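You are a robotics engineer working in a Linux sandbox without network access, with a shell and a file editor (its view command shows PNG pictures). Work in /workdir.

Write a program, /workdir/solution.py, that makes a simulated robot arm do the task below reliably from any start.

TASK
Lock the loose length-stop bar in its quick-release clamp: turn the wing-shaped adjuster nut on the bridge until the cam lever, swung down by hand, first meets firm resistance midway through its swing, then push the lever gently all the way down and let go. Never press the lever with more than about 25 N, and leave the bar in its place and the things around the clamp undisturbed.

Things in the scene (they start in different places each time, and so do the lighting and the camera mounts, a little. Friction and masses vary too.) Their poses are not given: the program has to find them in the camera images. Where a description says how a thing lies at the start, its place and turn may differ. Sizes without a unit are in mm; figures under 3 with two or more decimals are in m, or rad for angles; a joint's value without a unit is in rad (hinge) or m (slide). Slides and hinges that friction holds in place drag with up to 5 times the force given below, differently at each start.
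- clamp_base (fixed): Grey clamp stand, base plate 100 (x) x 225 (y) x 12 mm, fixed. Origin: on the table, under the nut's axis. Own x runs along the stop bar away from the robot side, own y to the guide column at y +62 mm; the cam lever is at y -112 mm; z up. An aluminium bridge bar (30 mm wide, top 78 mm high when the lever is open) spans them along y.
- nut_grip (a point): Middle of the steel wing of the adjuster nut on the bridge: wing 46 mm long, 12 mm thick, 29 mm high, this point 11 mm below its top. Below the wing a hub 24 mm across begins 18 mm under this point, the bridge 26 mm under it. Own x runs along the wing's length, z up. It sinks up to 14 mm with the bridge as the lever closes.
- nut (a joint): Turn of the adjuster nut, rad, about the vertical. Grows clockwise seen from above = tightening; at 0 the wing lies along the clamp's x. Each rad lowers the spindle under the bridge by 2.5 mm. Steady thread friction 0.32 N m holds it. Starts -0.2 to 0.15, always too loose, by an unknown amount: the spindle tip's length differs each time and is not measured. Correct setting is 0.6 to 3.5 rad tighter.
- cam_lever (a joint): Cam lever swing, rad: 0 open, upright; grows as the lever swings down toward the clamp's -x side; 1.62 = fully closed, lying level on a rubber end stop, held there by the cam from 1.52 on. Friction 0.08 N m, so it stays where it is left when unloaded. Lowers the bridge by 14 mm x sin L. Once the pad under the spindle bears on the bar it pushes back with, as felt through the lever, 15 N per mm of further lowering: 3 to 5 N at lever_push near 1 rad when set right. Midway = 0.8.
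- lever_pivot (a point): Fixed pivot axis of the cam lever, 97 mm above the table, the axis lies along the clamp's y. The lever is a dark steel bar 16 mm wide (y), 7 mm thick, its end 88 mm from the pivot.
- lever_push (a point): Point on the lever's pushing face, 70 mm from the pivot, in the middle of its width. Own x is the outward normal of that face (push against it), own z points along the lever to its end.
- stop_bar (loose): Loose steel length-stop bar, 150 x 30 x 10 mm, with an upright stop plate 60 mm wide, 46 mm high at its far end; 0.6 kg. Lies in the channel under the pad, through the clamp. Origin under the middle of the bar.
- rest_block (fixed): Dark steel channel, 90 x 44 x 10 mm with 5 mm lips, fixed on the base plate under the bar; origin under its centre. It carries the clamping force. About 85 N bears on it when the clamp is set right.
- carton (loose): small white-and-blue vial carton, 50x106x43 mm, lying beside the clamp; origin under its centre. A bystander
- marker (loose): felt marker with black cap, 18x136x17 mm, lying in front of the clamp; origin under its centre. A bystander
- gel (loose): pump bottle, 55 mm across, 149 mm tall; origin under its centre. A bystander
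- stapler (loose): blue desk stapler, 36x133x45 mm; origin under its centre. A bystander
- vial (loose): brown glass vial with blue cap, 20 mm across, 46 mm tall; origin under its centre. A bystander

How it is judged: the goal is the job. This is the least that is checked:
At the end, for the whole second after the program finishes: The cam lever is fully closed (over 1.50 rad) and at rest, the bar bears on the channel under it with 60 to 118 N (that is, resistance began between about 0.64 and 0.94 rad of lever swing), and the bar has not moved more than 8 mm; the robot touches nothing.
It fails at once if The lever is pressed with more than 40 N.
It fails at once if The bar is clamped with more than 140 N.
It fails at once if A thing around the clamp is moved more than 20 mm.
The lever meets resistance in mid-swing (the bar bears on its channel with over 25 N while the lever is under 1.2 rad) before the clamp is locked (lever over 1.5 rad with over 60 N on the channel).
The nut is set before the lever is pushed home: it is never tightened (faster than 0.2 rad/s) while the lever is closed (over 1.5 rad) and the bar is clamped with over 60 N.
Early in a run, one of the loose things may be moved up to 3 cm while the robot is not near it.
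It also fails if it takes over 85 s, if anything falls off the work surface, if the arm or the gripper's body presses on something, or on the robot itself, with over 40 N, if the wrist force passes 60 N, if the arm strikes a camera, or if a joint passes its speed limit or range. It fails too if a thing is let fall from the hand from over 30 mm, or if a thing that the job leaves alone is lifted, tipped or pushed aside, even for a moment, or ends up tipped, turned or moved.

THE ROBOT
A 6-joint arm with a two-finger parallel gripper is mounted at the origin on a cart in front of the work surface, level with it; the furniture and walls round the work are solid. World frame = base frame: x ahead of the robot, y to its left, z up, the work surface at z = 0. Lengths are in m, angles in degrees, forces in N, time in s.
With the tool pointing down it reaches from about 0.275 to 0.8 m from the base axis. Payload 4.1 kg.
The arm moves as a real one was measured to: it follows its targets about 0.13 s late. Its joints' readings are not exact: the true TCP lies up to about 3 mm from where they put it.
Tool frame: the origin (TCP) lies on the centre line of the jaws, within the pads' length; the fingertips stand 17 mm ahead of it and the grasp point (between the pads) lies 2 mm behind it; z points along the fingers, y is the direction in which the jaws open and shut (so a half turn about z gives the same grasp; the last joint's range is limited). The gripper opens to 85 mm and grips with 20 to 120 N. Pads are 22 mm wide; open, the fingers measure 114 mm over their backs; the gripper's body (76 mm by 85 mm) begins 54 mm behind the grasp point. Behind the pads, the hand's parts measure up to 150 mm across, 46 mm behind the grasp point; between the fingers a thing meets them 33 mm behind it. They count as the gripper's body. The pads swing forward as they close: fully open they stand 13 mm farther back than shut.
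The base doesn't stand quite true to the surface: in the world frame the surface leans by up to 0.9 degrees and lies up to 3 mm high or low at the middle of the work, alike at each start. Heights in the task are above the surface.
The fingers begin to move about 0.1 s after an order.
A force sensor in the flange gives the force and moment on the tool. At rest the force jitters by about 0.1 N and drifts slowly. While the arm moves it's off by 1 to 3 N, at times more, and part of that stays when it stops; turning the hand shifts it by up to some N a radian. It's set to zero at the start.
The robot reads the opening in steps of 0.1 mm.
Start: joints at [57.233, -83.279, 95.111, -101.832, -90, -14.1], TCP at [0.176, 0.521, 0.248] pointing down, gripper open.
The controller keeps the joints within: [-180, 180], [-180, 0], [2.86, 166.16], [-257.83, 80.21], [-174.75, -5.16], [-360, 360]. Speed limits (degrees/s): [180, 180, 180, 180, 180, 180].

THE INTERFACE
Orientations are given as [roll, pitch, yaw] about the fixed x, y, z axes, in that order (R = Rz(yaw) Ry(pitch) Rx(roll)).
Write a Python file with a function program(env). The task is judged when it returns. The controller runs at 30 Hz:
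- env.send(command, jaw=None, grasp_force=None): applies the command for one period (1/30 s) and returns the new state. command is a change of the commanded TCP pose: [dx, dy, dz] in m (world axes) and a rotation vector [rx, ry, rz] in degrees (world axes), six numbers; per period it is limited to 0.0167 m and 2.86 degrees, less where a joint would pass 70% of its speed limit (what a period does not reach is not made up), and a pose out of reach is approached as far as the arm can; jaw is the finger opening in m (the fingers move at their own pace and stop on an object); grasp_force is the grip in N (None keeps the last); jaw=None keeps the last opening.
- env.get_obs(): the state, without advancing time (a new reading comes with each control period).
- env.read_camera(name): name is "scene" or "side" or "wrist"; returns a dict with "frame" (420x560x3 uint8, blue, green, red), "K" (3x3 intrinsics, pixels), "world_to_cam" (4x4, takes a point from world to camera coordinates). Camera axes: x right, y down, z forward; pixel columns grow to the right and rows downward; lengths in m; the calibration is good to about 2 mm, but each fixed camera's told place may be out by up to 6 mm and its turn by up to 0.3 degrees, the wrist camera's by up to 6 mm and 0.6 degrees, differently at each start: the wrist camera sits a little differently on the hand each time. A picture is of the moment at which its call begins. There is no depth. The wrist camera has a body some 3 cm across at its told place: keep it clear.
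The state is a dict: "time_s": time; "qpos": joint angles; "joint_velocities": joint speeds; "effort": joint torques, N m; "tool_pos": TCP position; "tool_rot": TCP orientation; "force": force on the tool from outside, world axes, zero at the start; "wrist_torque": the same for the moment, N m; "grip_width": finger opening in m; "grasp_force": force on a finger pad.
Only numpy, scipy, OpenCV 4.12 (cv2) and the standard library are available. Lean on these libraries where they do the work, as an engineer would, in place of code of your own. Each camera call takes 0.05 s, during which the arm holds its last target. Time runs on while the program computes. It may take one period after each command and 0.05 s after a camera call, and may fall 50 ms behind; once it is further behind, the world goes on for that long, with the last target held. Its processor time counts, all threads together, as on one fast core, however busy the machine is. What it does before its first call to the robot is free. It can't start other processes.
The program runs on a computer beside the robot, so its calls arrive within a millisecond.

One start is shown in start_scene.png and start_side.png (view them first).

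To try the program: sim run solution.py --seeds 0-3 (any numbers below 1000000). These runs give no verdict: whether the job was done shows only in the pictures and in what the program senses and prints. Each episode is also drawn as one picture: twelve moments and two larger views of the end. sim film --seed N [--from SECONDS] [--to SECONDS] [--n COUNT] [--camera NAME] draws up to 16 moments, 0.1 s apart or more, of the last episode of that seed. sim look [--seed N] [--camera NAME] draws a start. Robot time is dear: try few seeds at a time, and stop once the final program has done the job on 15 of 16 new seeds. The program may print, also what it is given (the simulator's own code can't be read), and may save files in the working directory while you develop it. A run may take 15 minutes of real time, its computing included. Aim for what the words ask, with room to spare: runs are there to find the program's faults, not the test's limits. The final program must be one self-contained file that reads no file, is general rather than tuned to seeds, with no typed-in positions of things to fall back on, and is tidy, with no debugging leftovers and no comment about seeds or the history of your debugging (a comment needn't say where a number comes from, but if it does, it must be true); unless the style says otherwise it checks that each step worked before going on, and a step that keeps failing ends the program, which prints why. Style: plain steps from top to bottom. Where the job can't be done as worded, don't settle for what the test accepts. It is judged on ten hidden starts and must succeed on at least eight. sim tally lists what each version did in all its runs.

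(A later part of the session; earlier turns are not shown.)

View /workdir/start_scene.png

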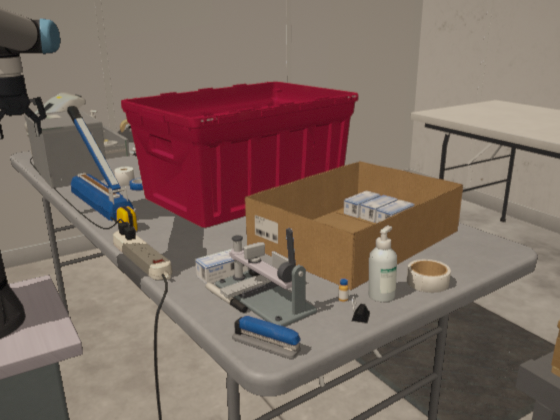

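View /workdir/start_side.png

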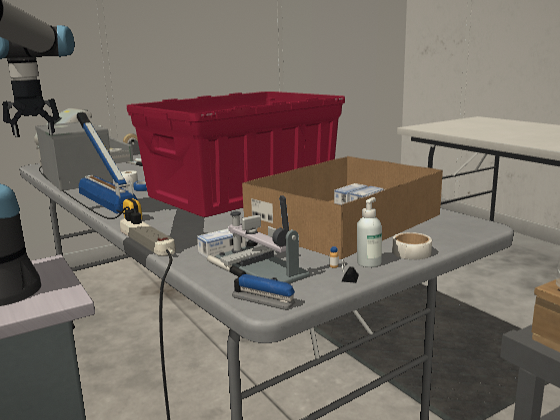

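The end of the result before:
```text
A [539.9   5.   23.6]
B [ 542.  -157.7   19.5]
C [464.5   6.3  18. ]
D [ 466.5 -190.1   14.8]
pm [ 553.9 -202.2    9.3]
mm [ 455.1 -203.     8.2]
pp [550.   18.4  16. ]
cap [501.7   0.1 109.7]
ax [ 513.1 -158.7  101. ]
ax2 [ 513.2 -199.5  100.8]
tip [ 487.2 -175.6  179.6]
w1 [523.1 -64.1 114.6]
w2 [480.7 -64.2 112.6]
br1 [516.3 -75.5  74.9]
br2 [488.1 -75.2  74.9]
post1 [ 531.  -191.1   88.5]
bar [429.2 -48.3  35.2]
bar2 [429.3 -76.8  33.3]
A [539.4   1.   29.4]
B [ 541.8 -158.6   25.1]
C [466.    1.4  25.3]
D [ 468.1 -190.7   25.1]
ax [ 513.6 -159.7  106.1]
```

```bash
cd /workdir; cat > base.py <<'E'
import cv2
import numpy as np
from scipy.optimize import least_squares
from scipy.spatial import ConvexHull
from scipy.spatial.transform import Rotation as Rot
MM=1e-3
D=dict(px=50,py0=-140,py1=85,ax=38,ay=70,bx=38,by=-95,cx=-38,cy=70,dx=-38,dy=-128,bz=13,br=6,capr=11,capz=115,capz0=111,
       pivx=13,bw=15,camr=19,camw=7,levw=8,levt=3.5,levl=88,wr=5,wl=23,wt=6,wz=37,hubr=13,hubz=3,brz=78,pz=12)
def box(x,y,z): return np.array([(a,b,c) for a in x for b in y for c in z],float)
def ring(r,n=16):
    a=np.arange(n)*2*np.pi/n
    return np.c_[r*np.cos(a),r*np.sin(a),0*a]
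def swept(a,b): return (np.asarray(a)[:,None]+np.asarray(b)[None]).reshape(-1,3)
def pose(rot,p):
    T=np.eye(4);T[:3,:3]=rot.as_matrix();T[:3,3]=p;return T
def apply(T,p): return p@T[:3,:3].T+T[:3,3]
def parts(lever,nut,D=D):
    g=type('g',(),D)
    top=g.brz-14*np.sin(lever)
    piv=np.array([g.pivx,-112,97])
    swing=Rot.from_euler('y',-lever)
    ball=np.vstack([ring(g.wr*np.cos(e),12)+[0,0,g.wr*np.sin(e)] for e in (0,.5,1,1.4)])
    wing=swept(box((g.wr-g.wl,g.wl-g.wr),(g.wr-g.wt,g.wt-g.wr),(10,g.wz-g.wr)),ball)
    handle=swept(np.vstack([ring(g.levw)[:,[2,0,1]]+[0,0,g.levl-g.levw],[(0,-g.levw,0),(0,g.levw,0)]]),[(-g.levt,0,0),(g.levt,0,0)])
    cam=swept(ring(g.camr,24)[:,[0,2,1]],[(-14,-g.camw,0),(-14,g.camw,0)])
    P={'plate':(box((-g.px,g.px),(g.py0,g.py1),(g.pz-.1,g.pz)),1),
       'bridge':(box((-g.bw,g.bw),(-122,78),(top-.1,top)),1),
       'cap':(swept(ring(g.capr),[(0,62,g.capz0),(0,62,g.capz)]),-1),
       'hub':(swept(ring(g.hubr),[(0,0,top),(0,0,top+g.hubz)]),-1),
       'wing':(Rot.from_euler('z',-nut).apply(wing)+[0,0,top],0),
       'lever':(swing.apply(handle)+piv,-1),
       'cam':(swing.apply(cam)+piv,-1),
       'bridge_body':(box((-14.5,14.5),(-122,78),(top-12,top-1)),None),
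       'column':(swept(ring(10),[(0,62,12),(0,62,110)]),None),
       'post':(box((-3,30),(-137,-126),(12,112)),None),
       'axle':(box((8,19),(-140,-95),(92,102)),None),
       'bar':(box((-78,78),(-23,23),(12,32)),None)}
    for k,(x,y) in enumerate([(g.ax,g.ay),(g.bx,g.by),(g.cx,g.cy),(g.dx,g.dy)]):
        P['bolt%d'%k]=(swept(ring(g.br,12),[(x,y,12),(x,y,g.bz)]),-1)
    return {k:(v*MM,s) for k,(v,s) in P.items()}
FINGER_ROW=262
def project(K,T,p):
    q=apply(T,p)@K.T
    return q[:,:2]/q[:,2:]
def find_clamp(view):
    cell=3*MM; x0,y0=.2,-.45; shape=(300,230)
    grey=cv2.GaussianBlur(cv2.cvtColor(view['frame'],cv2.COLOR_BGR2GRAY).astype(np.float32),(0,0),1)
    grey=np.log(grey+20)
    P=view['K']@view['world_to_cam'][:3]
    def disc(x,y,r): return [((x+p[0]*r,y+p[1]*r),p[:2]) for p in ring(1,8)]
    levels={12:sum((disc(x,y,6) for x,y in [(38,70),(38,-95),(-38,70),(-38,-128)]),[]),
            32:[((x,s*15),(0,-s)) for s in (-1,1) for x in np.r_[-68:-25:5,28:65:5]],
            75:[((s*15,y),(-s,0)) for s in (-1,1) for y in np.r_[-92:-18:3,22:45:3]],
            114:disc(0,62,11)}
    yaws=np.radians(np.arange(-90,90,4)); score=np.zeros((len(yaws),)+shape,np.float32); h=52
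    for z,edges in levels.items():
        H=P@np.array([[cell,0,x0],[0,cell,y0],[0,0,z*MM],[0,0,1]])
        plan=cv2.warpPerspective(grey,H,shape[::-1],flags=cv2.INTER_LINEAR|cv2.WARP_INVERSE_MAP,borderMode=cv2.BORDER_REPLICATE)
        g=np.dstack([cv2.Sobel(plan,cv2.CV_32F,1,0),cv2.Sobel(plan,cv2.CV_32F,0,1)])
        g/=np.linalg.norm(g,axis=2,keepdims=True)+.4
        g=cv2.copyMakeBorder(g,h,h,h,h,cv2.BORDER_CONSTANT)
        pts,nrm=(np.array(a,float) for a in zip(*edges))
        for k,yaw in enumerate(yaws):
            R=Rot.from_euler('z',yaw).as_matrix()[:2,:2]
            t=np.zeros((2*h+1,2*h+1,2),np.float32)
            u,v=(np.rint(pts@R.T*MM/cell).astype(int)+h).T
            np.add.at(t,(v,u),nrm@R.T)
            score[k]+=cv2.matchTemplate(g,t,cv2.TM_CCORR)
    score/=sum(map(len,levels.values()))
    k,v,u=np.unravel_index(score.argmax(),score.shape)
    s2=score.max(0);cv2.circle(s2,(int(u),int(v)),15,0,-1)
    return x0+u*cell,y0+v*cell,yaws[k],score.max(),s2.max()
def outline(model,K,T):
    eye=np.linalg.inv(T)[:3,3]
    faces={k:ConvexHull(v).equations for k,(v,_) in model.items()}
    rows=[];first=0
    for n,(name,(v,sign)) in enumerate(model.items()):
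        if sign is not None:
            uv=project(K,T,v); h=ConvexHull(uv).vertices; h=np.r_[h,h[0]]
            d=np.diff(uv[h],axis=0); ln=np.linalg.norm(d,axis=1); run=np.r_[0,np.cumsum(ln)]
            s=np.arange(1,run[-1],5 if name=='plate' else 3); e=np.searchsorted(run,s)-1; t=(s-run[e])/ln[e]
            a,b=h[e],h[e+1]; p=v[a]+t[:,None]*(v[b]-v[a])
            q=project(K,T,p)
            seen=(q>8).all(1)&(q<(552,FINGER_ROW)).all(1)
            if name=='bridge': seen&=(p[:,1]>-.1)&(p[:,1]<.07)
            for other,f in faces.items():
                if other!=name:
                    out=p@f[:,:3].T+f[:,3]; rate=(eye-p)@f[:,:3].T
                    hit=-out/np.where(rate==0,1e-12,rate)
                    seen&=np.where(rate<0,hit,0).max(1).clip(.004)>np.where(rate>=0,hit,1).min(1)
            inward=np.c_[-d[e,1],d[e,0]]/ln[e,None]
            rows.append(np.c_[a+first,b+first,t,inward,0*t+sign,0*t+n][seen])
        first+=len(v)
    return np.vstack(rows)
def points(verts,o):
    a,b=verts[o[:,0].astype(int)],verts[o[:,1].astype(int)]
    return a+o[:,2:3]*(b-a)
def edges(grey,uv,o,reach):
    s=np.arange(-reach-1,reach+1.1,.5)
    at=(uv[:,None]+s[None,:,None]*o[:,None,3:5]).astype(np.float32)
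    prof=cv2.remap(grey,at,None,cv2.INTER_CUBIC,borderMode=cv2.BORDER_REPLICATE)
    g=prof[:,2:]-prof[:,:-2]; s=s[1:-1]
    g=np.where(o[:,5:6]==0,abs(g),g*o[:,5:6])
    peak=(g[:,1:-1]>=g[:,:-2])&(g[:,1:-1]>g[:,2:])&(g[:,1:-1]>3)
    k=(peak*np.sqrt(abs(g[:,1:-1]))*np.exp(-.5*(s[1:-1]/reach)**2)).argmax(1); i=np.arange(len(g))
    l,m,r=g[i,k],g[i,k+1],g[i,k+2]
    shift=s[k+1]+.25*(r-l)/np.maximum(2*m-l-r,1e-6)
    return uv+shift[:,None]*o[:,3:5],peak[i,k]
def clamp_pose(x): return pose(Rot.from_euler('xyz',x[3:6]),x[:3])
def to_cam(x,view): return pose(Rot.from_rotvec(x[9:12]),x[6:9])@view['world_to_cam']@clamp_pose(x)
SIG=np.array([.05,.05,.004,.01,.01,.5,.004,.004,.004,.007,.007,.007,.5,.3])
def allv(x,D=D): return np.vstack([v for v,_ in parts(x[12],x[13],D).values()])
def match(views,x,reach,D=D):
    model=parts(x[12],x[13],D);verts=allv(x,D);M=[]
    for v in views:
        grey=cv2.GaussianBlur(cv2.cvtColor(v['frame'],cv2.COLOR_BGR2GRAY).astype(np.float32),(0,0),.6)
        T=to_cam(x,v);o=outline(model,v['K'],T)
        q,ok=edges(grey,project(v['K'],T,points(verts,o)),o,reach)
        M.append((v,o[ok],q[ok],len(o)))
    return M
def resid(x,M,D=D):
    verts=allv(x,D)
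    return np.concatenate([((project(v['K'],to_cam(x,v),points(verts,o))-q)*o[:,3:5]).sum(1) for v,o,q,_ in M])
def fit(views,x,reaches=(10,6,4,2,2),D=D):
    mean=np.zeros(14);mean[[0,1,5,12,13]]=x[[0,1,5,12,13]]
    for reach in reaches:
        M=match(views,x,reach,D);c=reach/4
        def f(x):
            r=resid(x,M,D)
            return np.r_[np.sign(r)*c*np.sqrt(np.log1p((r/c)**2)),(x-mean)/SIG]
        s=least_squares(f,x,x_scale=SIG,max_nfev=5);x=s.x
    r=resid(x,M,D)
    return x,(abs(r)<1).sum()/sum(m[3] for m in M),np.sqrt(np.diag(np.linalg.inv(s.jac.T@s.jac)))
def draw(v,x,D=D,z=3):
    T=to_cam(x,v);o=outline(parts(x[12],x[13],D),v['K'],T);uv=project(v['K'],T,points(allv(x,D),o))
    im=cv2.resize(v['frame'],None,fx=z,fy=z,interpolation=cv2.INTER_CUBIC)
    for p in uv: cv2.circle(im,tuple(int(a) for a in (p+.5)*z),1,(0,0,255),-1)
    c=((uv.min(0)+uv.max(0))/2*z).astype(int)
    return cv2.getRectSubPix(im,(300*z,230*z),(float(c[0]),float(c[1])))
E
cat > t1.py <<'E'
from base import *
import pickle,glob,time
np.set_printoptions(precision=4,suppress=True,linewidth=200)
V,L=pickle.load(open(sorted(glob.glob('d/v_*'))[0],'rb'))
W=[v for v in V if v['name']=='wrist']
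for w in W:
    t=time.time();c=find_clamp(w);print(c,time.time()-t)
c=find_clamp(W[0]);x=np.zeros(14);x[[0,1,5]]=c[:3];x[12]=.2
t=time.time();x,q,sd=fit(W[:5],x);print(x,q,sd,time.time()-t)
im=[draw(w,x) for w in W[:4]]
cv2.imwrite('m.png',np.vstack([np.hstack(im[:2]),np.hstack(im[2:])]))
E
OMP_NUM_THREADS=1 python3 t1.py
```

View /workdir/m.png

```text
(np.float64(0.5), np.float64(-0.06), np.float64(0.03490658503988659), np.float32(0.6940581), np.float32(0.41246712)) 1.0331318378448486
(np.float64(0.5), np.float64(-0.06), np.float64(0.03490658503988659), np.float32(0.6878239), np.float32(0.3265077)) 1.0151886940002441
(np.float64(0.5), np.float64(-0.06), np.float64(0.03490658503988659), np.float32(0.5786073), np.float32(0.5065003)) 1.0106642246246338
(np.float64(0.506), np.float64(-0.066), np.float64(0.03490658503988659), np.float32(0.68603206), np.float32(0.45121586)) 1.0056889057159424
(np.float64(0.704), np.float64(0.11100000000000004), np.float64(-0.03490658503988659), np.float32(0.39128554), np.float32(0.35866997)) 1.0046000480651855
(np.float64(0.5), np.float64(-0.06), np.float64(0.03490658503988659), np.float32(0.682902), np.float32(0.31552225)) 1.027005672454834
[ 0.5059 -0.0619 -0.0021  0.0054  0.005   0.0081  0.002   0.0019  0.0027 -0.0035 -0.0046 -0.006   0.227   0.0534] 0.5807099799062291 [0.0004 0.0003 0.0028 0.0022 0.0021 0.0025 0.0006 0.0009 0.0027 0.0016 0.0017 0.0024 0.0098 0.0103] 0.4555187225341797
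```

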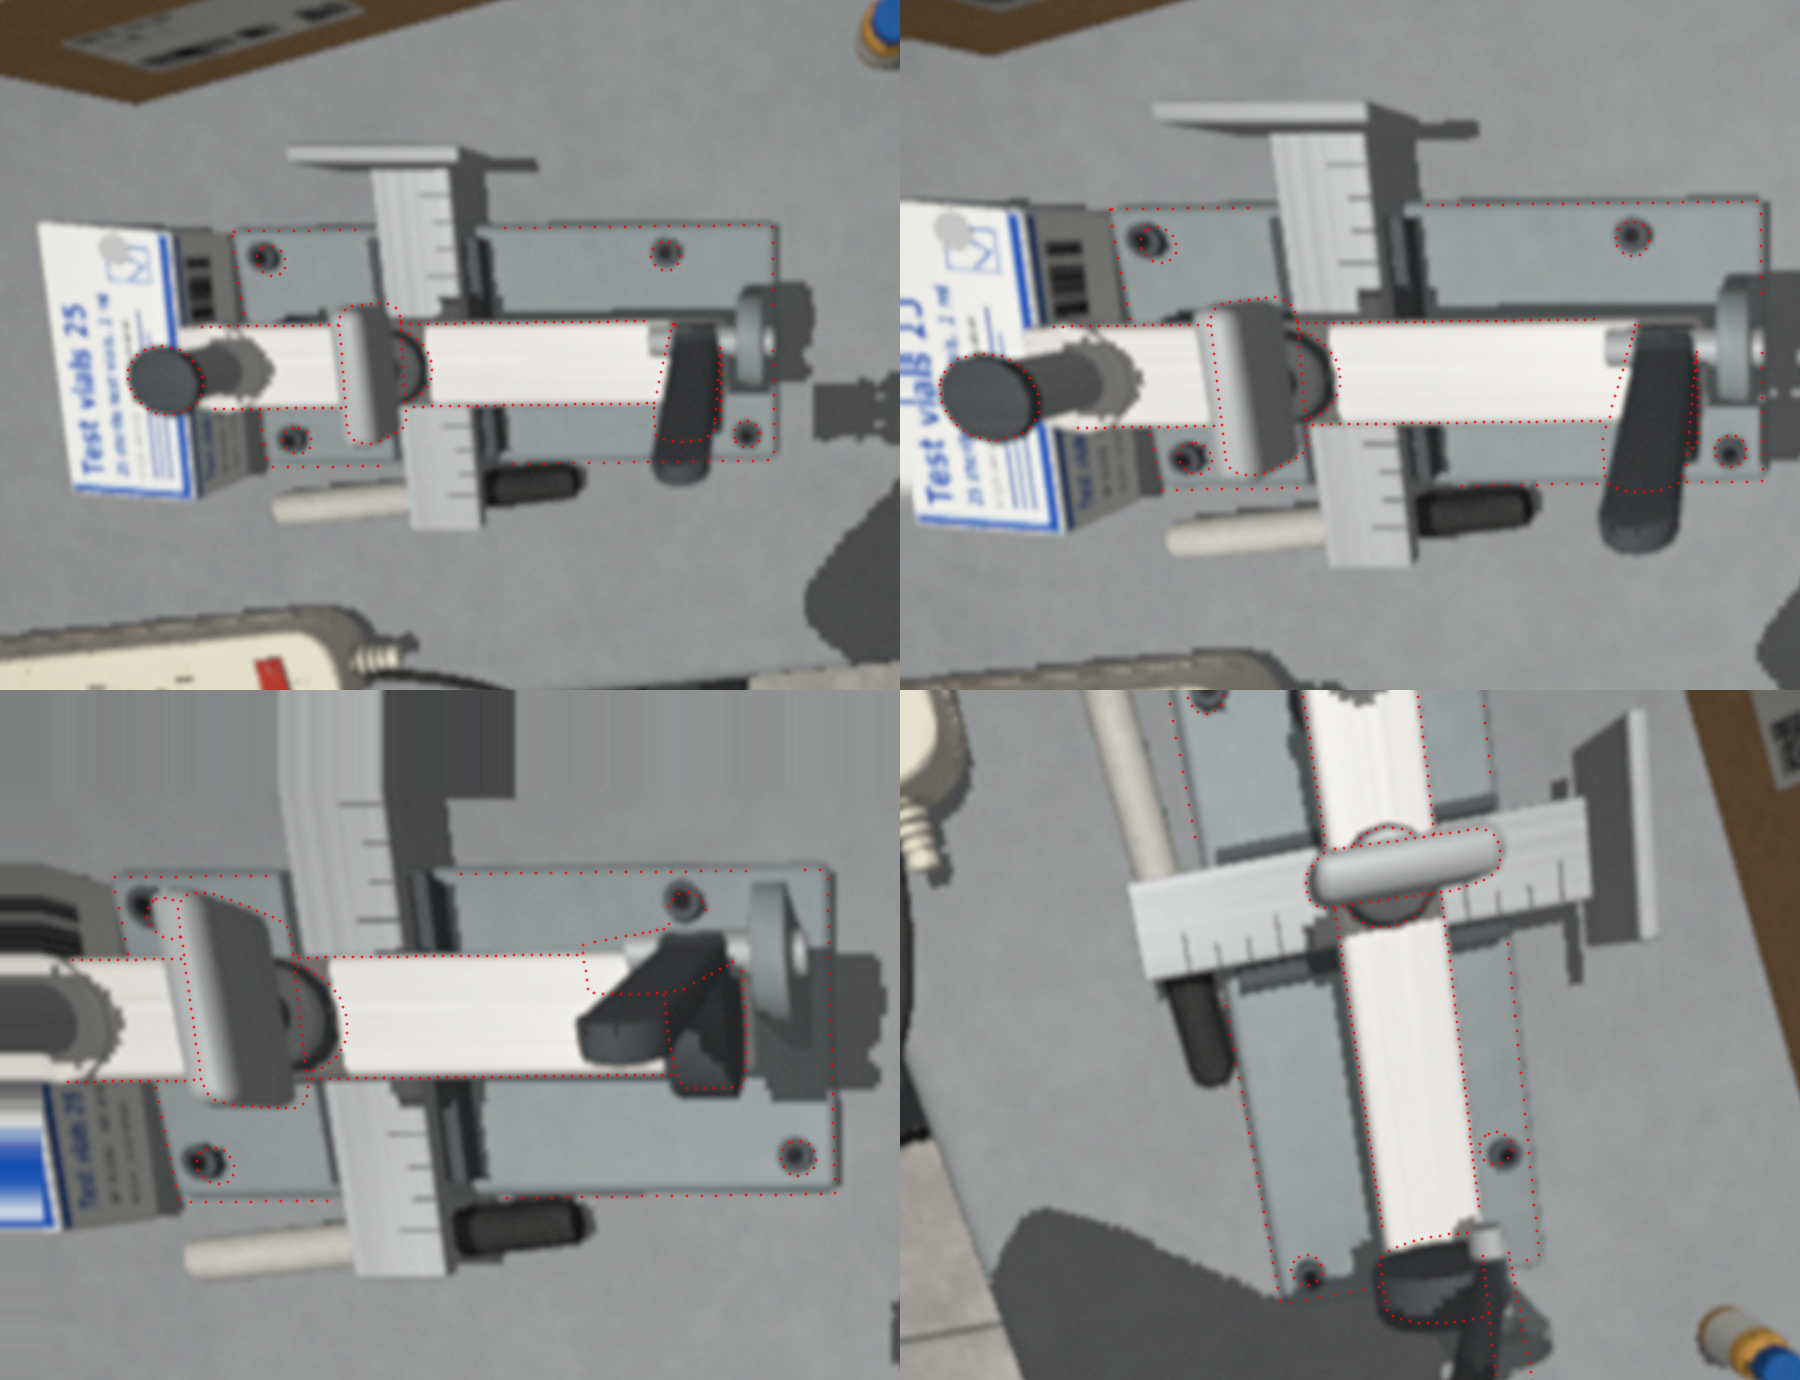

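```bash
cd /workdir; cat base.py > p2.py; cat >> p2.py <<'E'
import pickle,time
def program(env):
    o=env.get_obs()
    S={'p':o['tool_pos'].copy(),'r':Rot.from_euler('xyz',o['tool_rot'],degrees=True)}
    views=[]
    def snap():
        c=env.read_camera('wrist'); c['obs']=env.get_obs(); views.append(c); print(c['obs']['time_s'],c['obs']['tool_pos'],c['obs']['qpos'].round())
    def step(p,r,jaw=None):
        o=env.send(np.r_[p-S['p'],(r*S['r'].inv()).as_rotvec(degrees=True)],jaw=jaw); S['p']=p;S['r']=r
    def move(p,r,v=.4,wait=10):
        p=np.array(p);p0=S['p'];r0=S['r']
        w=(r*r0.inv()).as_rotvec()
        n=int(30*max(.5,1.5*np.linalg.norm(p-p0)/v,1.5*np.linalg.norm(w)/1.4))+1
        for i in range(1,n+1):
            s=i/n;s=s*s*(3-2*s)
            step(p0+s*(p-p0),Rot.from_rotvec(s*w)*r0)
        for i in range(wait): step(p,r)
    hand=lambda yaw:Rot.from_euler('xyz',[180,0,yaw],degrees=True)
    move(S['p']+[0,-.04,.09],S['r'],wait=0)
    move([.46,-.06,.34],hand(80));snap()
    c=find_clamp(views[0]);print(c)
    C=pose(Rot.from_euler('z',c[2]),[c[0],c[1],0]);Rc=Rot.from_euler('z',c[2])
    o=views[0]['obs'];M=views[0]['world_to_cam']@pose(Rot.from_euler('xyz',o['tool_rot'],degrees=True),o['tool_pos']);M=np.linalg.inv(M)
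    ray=M[:3,:3]@np.linalg.inv(views[0]['K'])@[280,145,1];ray/=np.linalg.norm(ray)
    for yaw,tx,ty in [(90,-18,0),(45,0,15),(0,22,0),(-45,0,0),(0,0,-20)]:
        r=Rc*Rot.from_euler('xy',[tx,ty],degrees=True)*hand(yaw)
        p=apply(C,np.array([0,-.035,.07]))-r.apply(M[:3,3]+.30*ray)
        move(p,r);snap()
    pickle.dump(views,open('d/w_%d.pkl'%(time.time()*1000),'wb'))
E
sim run p2.py --seeds 1-4; python3 -c "
import pickle,glob,numpy as np,cv2
cv2.imwrite('m.png',np.vstack([np.hstack([cv2.resize(v['frame'][:330,80:480],None,fx=.83,fy=.83) for v in pickle.load(open(f,'rb'))]) for f in sorted(glob.glob('d/w_*'))]))"
```

View /workdir/m.png

```text
seed 1: ran (11.85 s, 1.15 s of it while the program computed)
  peaks (forces smoothed over 0.04 s; joint_speed as a share of its limit): {'wrist_N': 1.82, 'joint_speed': 0.57}
  printed:
    3.2167 [ 0.45999292 -0.05999547  0.33998647] [ -24.  -96.   95.  -88.  -90. -104.]
    (np.float64(0.497), np.float64(-0.08100000000000002), np.float64(0.03490658503988659), np.float32(0.71366966), np.float32(0.34295404))
    5.2833 [ 0.52016716 -0.10610531  0.24908461] [ -18.  -87.  102. -112. -107. -111.]
    6.6 [ 0.5280421  -0.16378779  0.2416836 ] [-28. -74.  83. -86. -97. -74.]
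    7.9167 [ 0.45451744 -0.20309758  0.22216623] [-47. -83.  97. -87. -76. -51.]
    9.2333 [ 0.44885019 -0.10043062  0.24311893] [ -30.  -96.  108. -103.  -90.   13.]
    10.55 [ 0.3959511  -0.14187224  0.21670954] [ -48. -112.  130. -121.  -75.  -49.]
seed 2: ran (11.85 s, 1.15 s of it while the program computed)
  peaks (forces smoothed over 0.04 s; joint_speed as a share of its limit): {'wrist_N': 1.96, 'joint_speed': 0.61}
  printed:
    3.2167 [ 0.45999646 -0.05998695  0.33999588] [ -24.  -96.   95.  -88.  -90. -104.]
    (np.float64(0.506), np.float64(-0.044999999999999984), np.float64(-0.17453292519943295), np.float32(0.60181254), np.float32(0.36634204))
    5.2833 [ 0.52343432 -0.07436804  0.24906864] [ -14.  -85.   99. -105. -108.  -94.]
    6.6 [ 0.51915859 -0.13241767  0.24168418] [-27. -76.  85. -85. -94. -61.]
    7.9167 [ 0.43907733 -0.15559309  0.22217029] [-46. -90. 106. -92. -72. -39.]
    9.2333 [ 0.45487224 -0.05398977  0.24312129] [ -24.  -96.  109. -103.  -90.   31.]
    10.55 [ 0.39451956 -0.08352455  0.21671787] [ -38. -115.  133. -126.  -81.  -26.]
seed 3: ran (11.84 s, 1.14 s of it while the program computed)
  peaks (forces smoothed over 0.04 s; joint_speed as a share of its limit): {'wrist_N': 1.87, 'joint_speed': 0.57}
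  printed:
    3.2167 [ 0.45999753 -0.05999664  0.33998767] [ -24.  -96.   95.  -88.  -90. -104.]
    (np.float64(0.5), np.float64(-0.044999999999999984), np.float64(0.10471975511965978), np.float32(0.55363435), np.float32(0.36574998))
    5.275 [ 0.52486331 -0.06843243  0.24907998] [ -14.  -87.  103. -112. -107. -111.]
    6.5917 [ 0.53674347 -0.12541182  0.24167694] [-24. -74.  83. -86. -97. -74.]
    7.9083 [ 0.46614073 -0.16976809  0.22217015] [-43. -83.  97. -87. -76. -51.]
    9.225 [ 0.45333128 -0.06774125  0.24312533] [ -25.  -96.  109. -103.  -90.   13.]
    10.5417 [ 0.40344385 -0.11277357  0.21670312] [ -44. -112.  130. -121.  -75.  -49.]
seed 4: ran (11.89 s, 1.16 s of it while the program computed)
  peaks (forces smoothed over 0.04 s; joint_speed as a share of its limit): {'wrist_N': 1.81, 'joint_speed': 0.55}
  printed:
    3.2167 [ 0.46000069 -0.05999222  0.34000298] [ -24.  -96.   95.  -88.  -90. -104.]
    (np.float64(0.503), np.float64(-0.126), np.float64(0.24434609527920614), np.float32(0.6573719), np.float32(0.3314652))
    5.325 [ 0.53089121 -0.14572663  0.24909672] [ -23.  -87.  103. -118. -104. -128.]
    6.6417 [ 0.55058003 -0.20052563  0.24169224] [ -29.  -71.   79.  -87. -100.  -87.]
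    7.9583 [ 0.4868244  -0.25427332  0.22217127] [-47. -73.  84. -82. -79. -63.]
    9.275 [ 0.45993892 -0.15501392  0.24314038] [ -35.  -92.  105. -103.  -90.   -4.]
    10.5917 [ 0.41680783 -0.20655304  0.21671843] [ -54. -102.  122. -118.  -72.  -67.]
seed 1 drawn, picture: /workdir/pics/film_6_1.png
seed 2 drawn, picture: /workdir/pics/film_6_2.png
seed 3 drawn, picture: /workdir/pics/film_6_3.png
seed 4 drawn, picture: /workdir/pics/film_6_4.png
4 run
```

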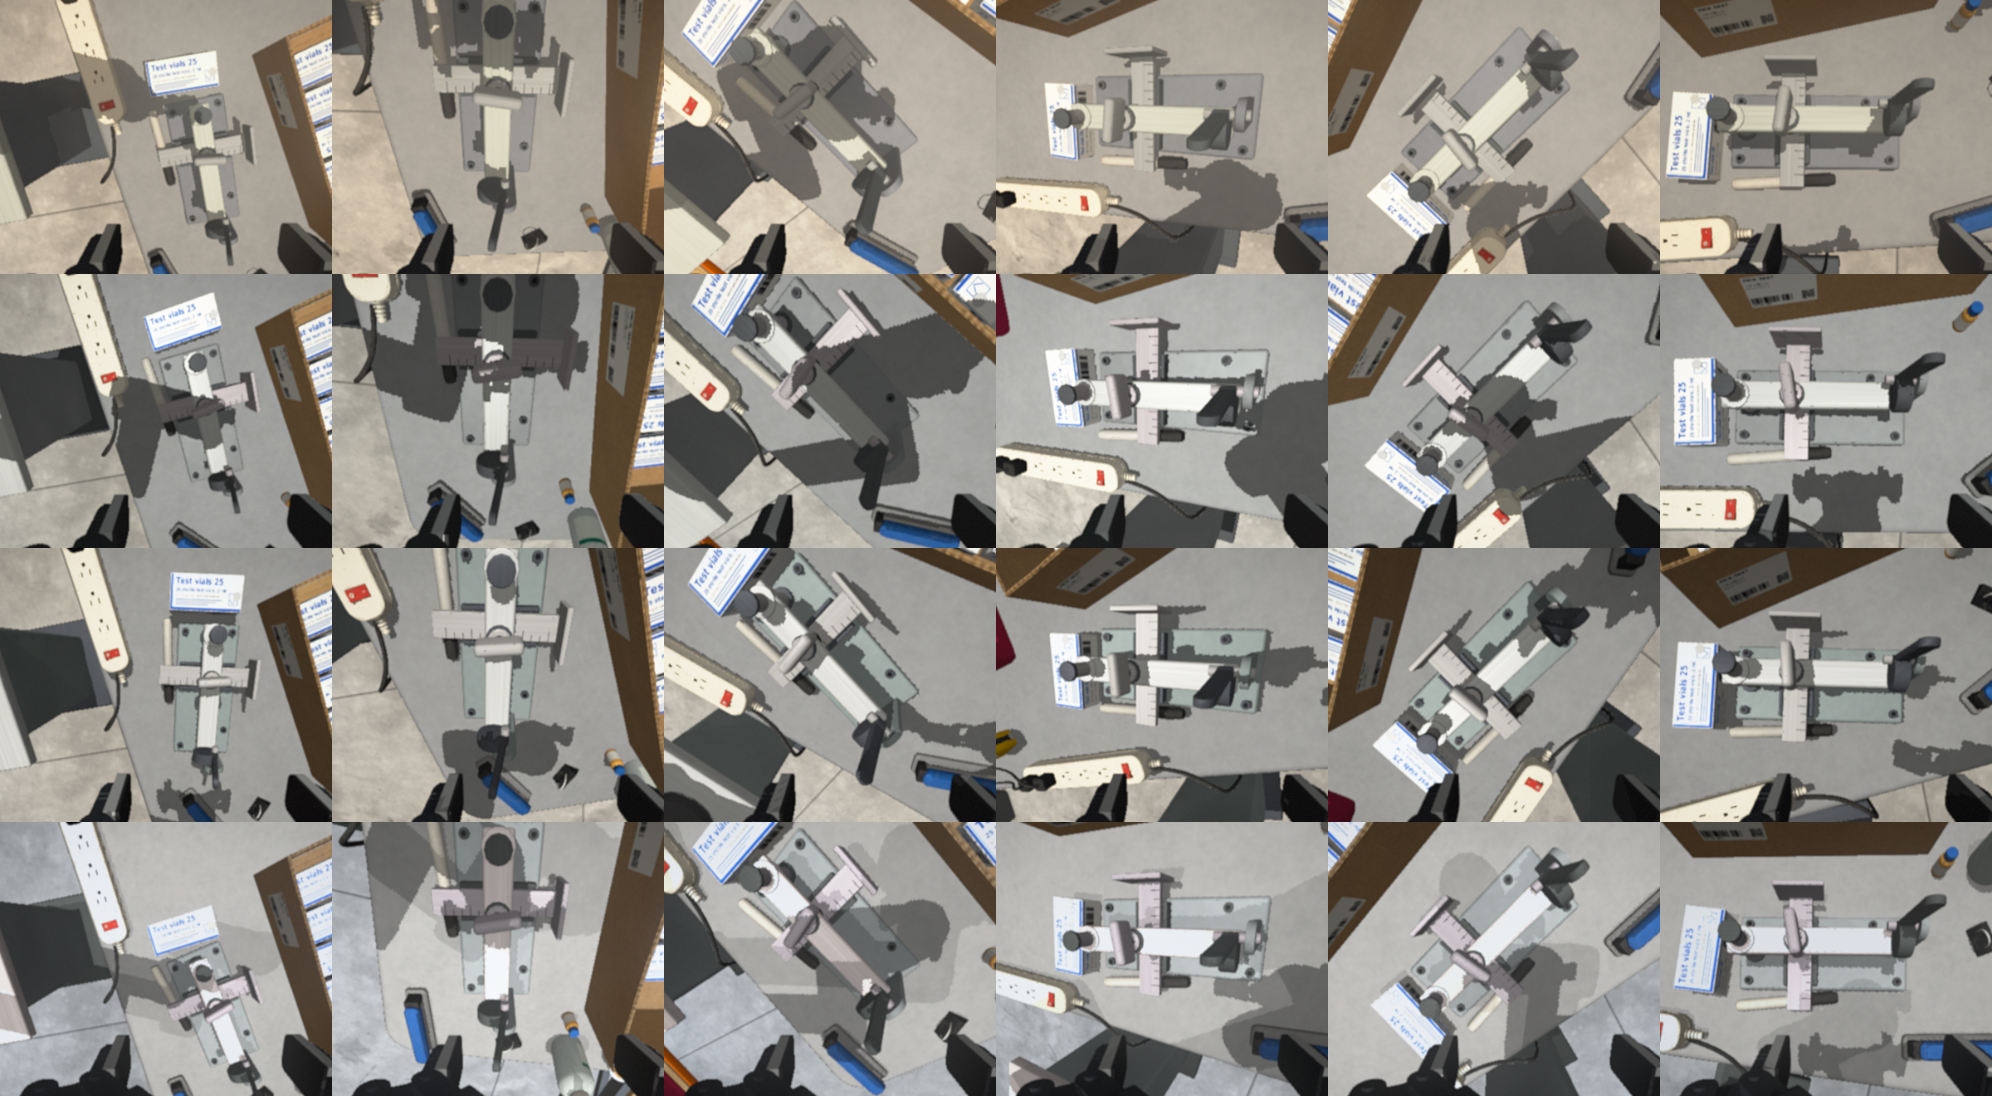

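```bash
cd /workdir; sed -i 's/grey=cv2.GaussianBlur(cv2.cvtColor(v\[.frame.\],cv2.COLOR_BGR2GRAY).astype(np.float32),(0,0),.6)/grey=100*np.log(20+cv2.GaussianBlur(cv2.cvtColor(v["frame"],cv2.COLOR_BGR2GRAY).astype(np.float32),(0,0),.6))/' base.py
cat > t2.py <<'E'
from base import *
import pickle,glob,time
np.set_printoptions(precision=4,suppress=True,linewidth=200)
S=[pickle.load(open(f,'rb')) for f in sorted(glob.glob('d/w_*'))]
V,L=pickle.load(open(sorted(glob.glob('d/v_*'))[0],'rb'));S.append([v for v in V if v['name']=='wrist'][:4])
D['wz']=39
X=[]
for W in S:
    c=find_clamp(W[0]);best=[]
    for l in (0.05,.2,.35):
        x=np.zeros(14);x[[0,1,5]]=c[:3];x[12]=l
        x,q,sd=fit(W,x,D=D);best.append((q,x));print(l,q,x[12])
    X.append(max(best,key=lambda b:b[0])[1])
keys=[k for k in D if k not in('brz',)];d0=np.array([D[k] for k in keys],float);d=d0.copy()
for reach in (4,3,2,2,2):
    DD={**D,**dict(zip(keys,d))}
    Ms=[match(W,x,reach,DD) for W,x in zip(S,X)];c=reach/4
    def f(p):
        DD={**D,**dict(zip(keys,p[:len(keys)]))};out=[(p[:len(keys)]-d0)/3]
        for M,x in zip(Ms,p[len(keys):].reshape(-1,14)):
            r=resid(x,M,DD);out+=[np.sign(r)*c*np.sqrt(np.log1p((r/c)**2))*2,(x/SIG)[[2,3,4,6,7,8,9,10,11]]]
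        return np.concatenate(out)
    p=least_squares(f,np.r_[d,np.ravel(X)],x_scale='jac',max_nfev=6).x;d=p[:len(keys)];X=list(p[len(keys):].reshape(-1,14))
DD={**D,**dict(zip(keys,d.round(1).tolist()))};print(DD);print(np.array(X))
pickle.dump((DD,X),open('dims.pkl','wb'))
im=[draw(w,X[k],DD) for k,w in [(2,S[2][1]),(2,S[2][3]),(0,S[0][5]),(3,S[3][2])]]
cv2.imwrite('m.png',np.vstack([np.hstack(im[:2]),np.hstack(im[2:])]))
E
OMP_NUM_THREADS=1 python3 t2.py
```

View /workdir/m.png

```text
0.05 0.5135908440629471 0.20193769893295896
0.2 0.5209723546234509 0.21333846744538806
0.35 0.5042857142857143 0.25989370000062184
0.05 0.4793388429752066 0.1304474304689425
0.2 0.4910344827586207 0.18145905429270423
0.35 0.47908045977011493 0.19037914361835653
0.05 0.5406162464985994 0.0005366251770672001
0.2 0.5627644569816643 0.1817102638660689
0.35 0.5696142991533396 0.19198815789718063
0.05 0.547918683446273 0.1463483811339075
0.2 0.5553942912433478 0.15604208780588802
0.35 0.5418886198547216 0.18677868677808576
0.05 0.593346911065852 0.10246594160869142
0.2 0.5590230664857531 0.29095098693987514
0.35 0.5672751859364435 0.3649790656553183
{'px': 47.8, 'py0': -138.9, 'py1': 82.4, 'ax': 38.0, 'ay': 70.3, 'bx': 37.8, 'by': -95.0, 'cx': -37.9, 'cy': 70.0, 'dx': -38.3, 'dy': -126.9, 'bz': 15.4, 'br': 5.6, 'capr': 11.5, 'capz': 110.9, 'capz0': 107.1, 'pivx': 10.1, 'bw': 14.6, 'camr': 18.9, 'camw': 6.8, 'levw': 7.0, 'levt': 2.6, 'levl': 90.6, 'wr': 3.3, 'wl': 22.3, 'wt': 5.3, 'wz': 39.8, 'hubr': 13.2, 'hubz': 7.3, 'brz': 78, 'pz': 10.1}
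[[ 0.5028 -0.0786 -0.0022 -0.0076 -0.0152  0.0144 -0.0045  0.0016 -0.0003 -0.0043 -0.0004 -0.0101  0.1529  0.1047]
 [ 0.5008 -0.045  -0.0027 -0.0095 -0.0126  0.0884 -0.0003 -0.0002 -0.0032 -0.004  -0.0026 -0.0059  0.1407 -0.151 ]
 [ 0.5074 -0.0417 -0.0028 -0.0066 -0.0135 -0.1993 -0.0007  0.0045  0.001   0.0005  0.0052  0.0024  0.1397 -0.101 ]
 [ 0.5056 -0.1295 -0.0019 -0.0114 -0.0125  0.222  -0.0009 -0.003   0.0037 -0.0041  0.001  -0.011   0.1084 -0.1629]
 [ 0.5081 -0.0633 -0.0003  0.0167 -0.0135  0.     -0.0004  0.0015  0.0007 -0.0036 -0.0001 -0.0139  0.0451  0.0066]]
```

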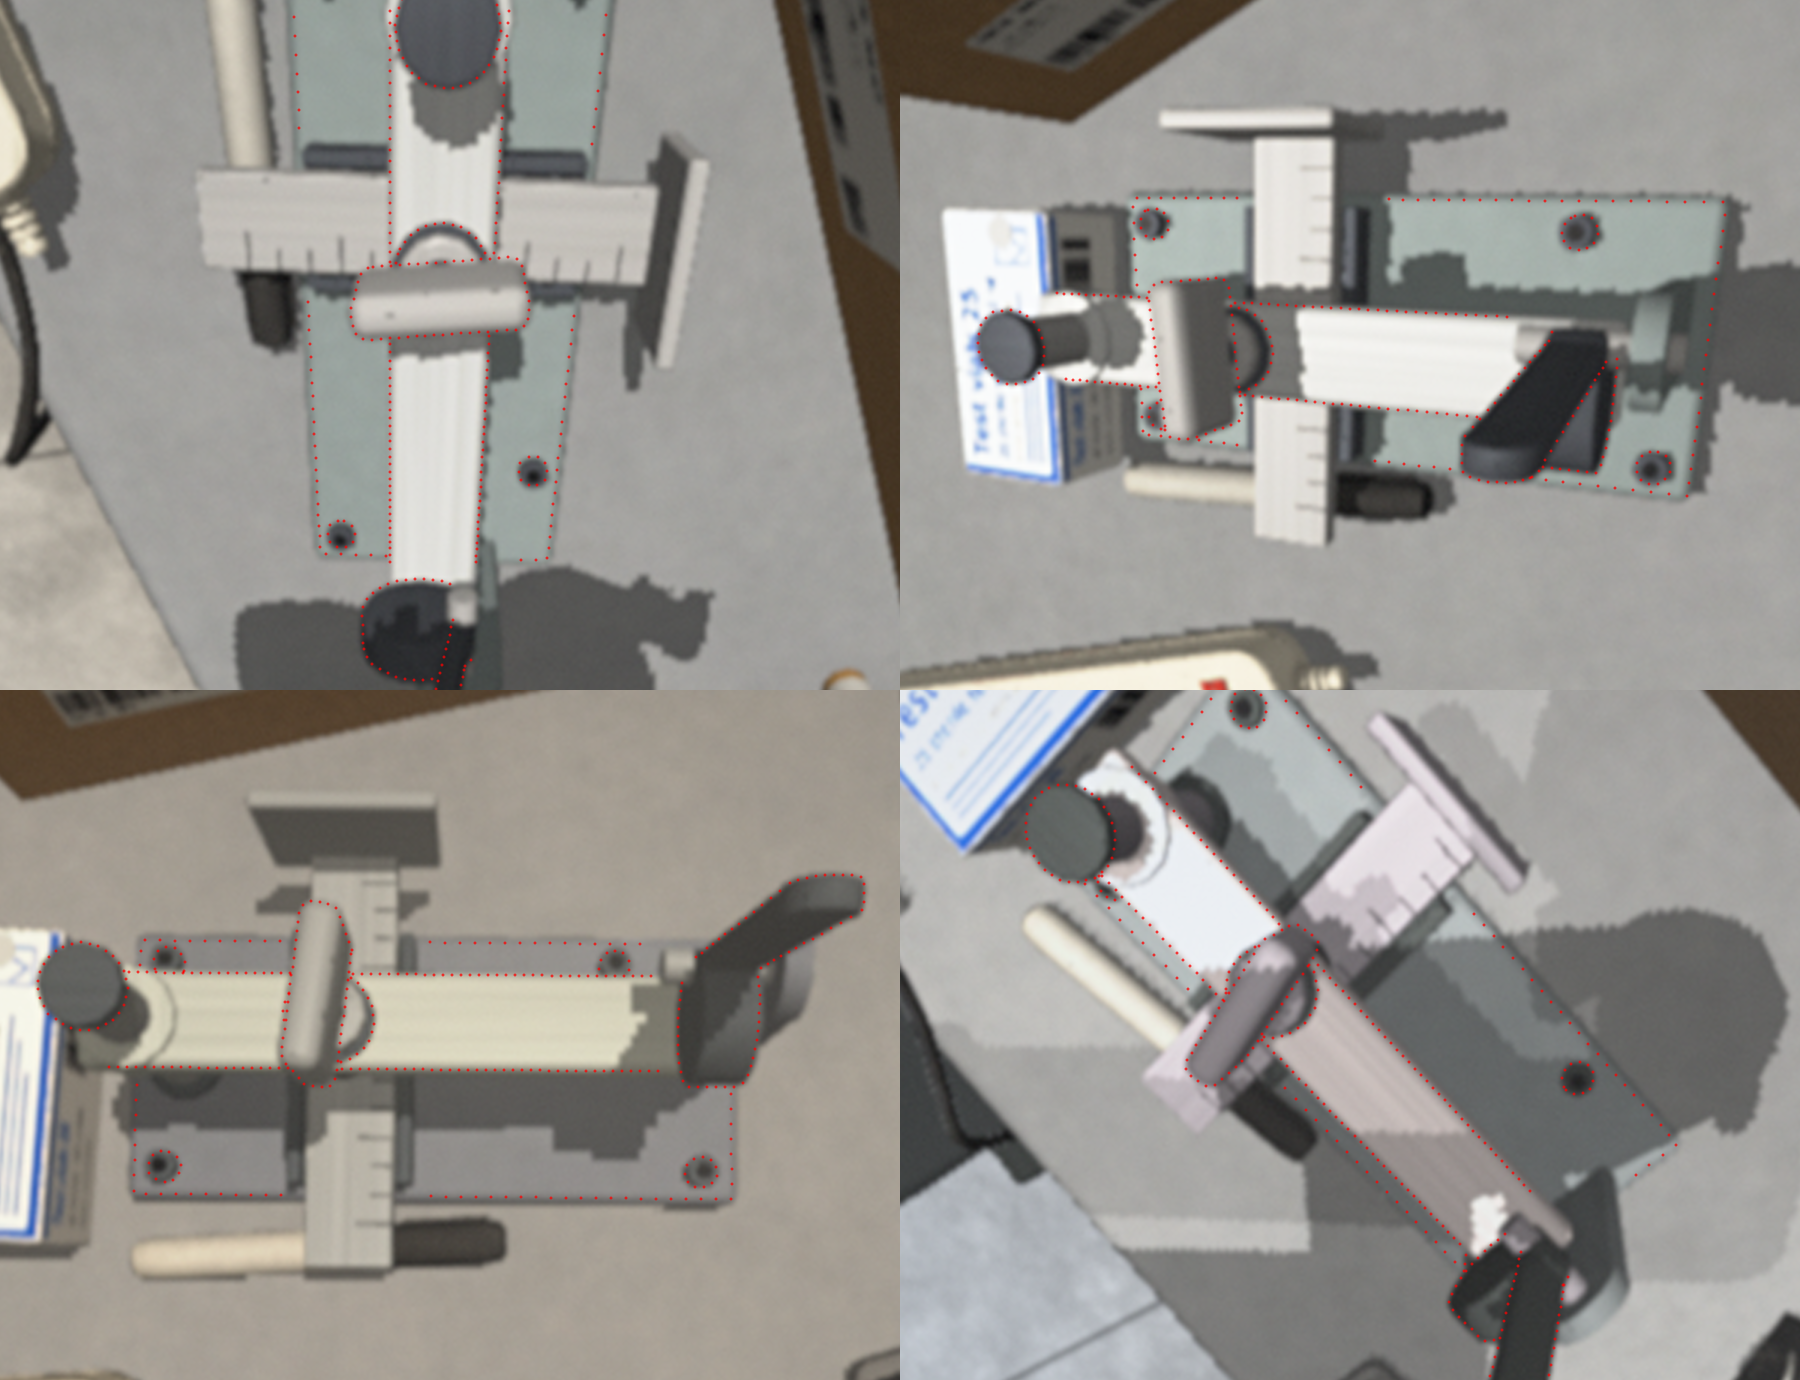

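```bash
cd /workdir; python3 - <<'E'
s=open('base.py').read()
s=s.replace("hubz=3,","hubz=3,axr=5,axy=-96,ecc=14,eccz=0,levo=0,w0=8,")
s=s.replace("'axle':(box((8,19),(-140,-95),(92,102)),None)","'axle':(swept(ring(g.axr)[:,[0,2,1]],[(g.pivx,g.axy,97),(g.pivx,-140,97)]),0)")
s=s.replace("[(-14,-g.camw,0),(-14,g.camw,0)]","[(-g.ecc,-g.camw,g.eccz),(-g.ecc,g.camw,g.eccz)]")
s=s.replace("[(-g.levt,0,0),(g.levt,0,0)]","[(g.levo-g.levt,0,0),(g.levo+g.levt,0,0)]").replace("(10,g.wz-g.wr)","(g.w0,g.wz-g.wr)").replace("box((-3,30),(-137,-126)","box((-5,27),(-137,-126)")
open('base.py','w').write(s)
s=open('t2.py').read()
s=s.replace("D['wz']=39","D.update(pickle.load(open('dims.pkl','rb'))[0]);D['pivx']=11").replace("(0.05,.2,.35)","(0.05,.2,.35,.45)").replace("not in('brz',)","not in('levl',)").replace("X=[]","X=[];D['levl']=88;S=S[:4]")
open('t2.py','w').write(s)
E
OMP_NUM_THREADS=1 python3 t2.py | tail -5
python3 - <<'E'
from base import *
import pickle,glob
S=[pickle.load(open(f,'rb')) for f in sorted(glob.glob('d/w_*'))];DD,X=pickle.load(open('dims.pkl','rb'))
im=[]
for k,j in [(2,1),(2,3),(2,4),(2,5),(3,1),(3,3),(3,4),(0,2)]:
    v=S[k][j];x=X[k];T=to_cam(x,v);o=outline(parts(x[12],x[13],DD),v['K'],T);uv=project(v['K'],T,points(allv(x,DD),o));z=5
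    a=cv2.resize((255*(v['frame']/255)**.6).astype(np.uint8),None,fx=z,fy=z,interpolation=cv2.INTER_CUBIC)
    for p in uv: cv2.circle(a,tuple(int(a) for a in (p+.5)*z),1,(0,0,255),-1)
    c=project(v['K'],T,np.array([[.005,-.112,.13]]))[0]*z
    im.append(cv2.getRectSubPix(a,(500,560),tuple(map(float,c))))
cv2.imwrite('m.png',np.vstack([np.hstack(im[:4]),np.hstack(im[4:])]))
E
```

View /workdir/m.png

```text
{'px': 47.9, 'py0': -139.3, 'py1': 81.8, 'ax': 38.0, 'ay': 69.8, 'bx': 37.7, 'by': -95.2, 'cx': -37.9, 'cy': 69.7, 'dx': -38.1, 'dy': -127.0, 'bz': 12.8, 'br': 5.8, 'capr': 11.6, 'capz': 107.6, 'capz0': 104.2, 'pivx': 9.8, 'bw': 14.6, 'camr': 18.3, 'camw': 7.1, 'levw': 7.0, 'levt': 2.7, 'levl': 88, 'wr': 4.7, 'wl': 22.8, 'wt': 6.0, 'wz': 40.9, 'hubr': 13.2, 'hubz': 8.1, 'axr': 4.7, 'axy': -96.3, 'ecc': 13.9, 'eccz': -0.1, 'levo': -0.0, 'w0': 15.5, 'brz': 74.5, 'pz': 7.0}
[[ 0.5025 -0.0781  0.0006 -0.0046 -0.0135  0.015  -0.0048  0.002   0.     -0.0024  0.0005 -0.0095  0.1532  0.1301]
 [ 0.5005 -0.0446 -0.0002 -0.0065 -0.0113  0.0893 -0.0002  0.0001 -0.003  -0.0026 -0.0025 -0.0058  0.1417 -0.145 ]
 [ 0.5075 -0.0413 -0.     -0.0038 -0.014  -0.2003 -0.0008  0.0044  0.0011  0.0004  0.0057  0.0018  0.1383 -0.0854]
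 [ 0.5053 -0.1291  0.0008 -0.0084 -0.0115  0.2223 -0.001  -0.0027  0.0037 -0.0031  0.0014 -0.011   0.1075 -0.1658]]
```

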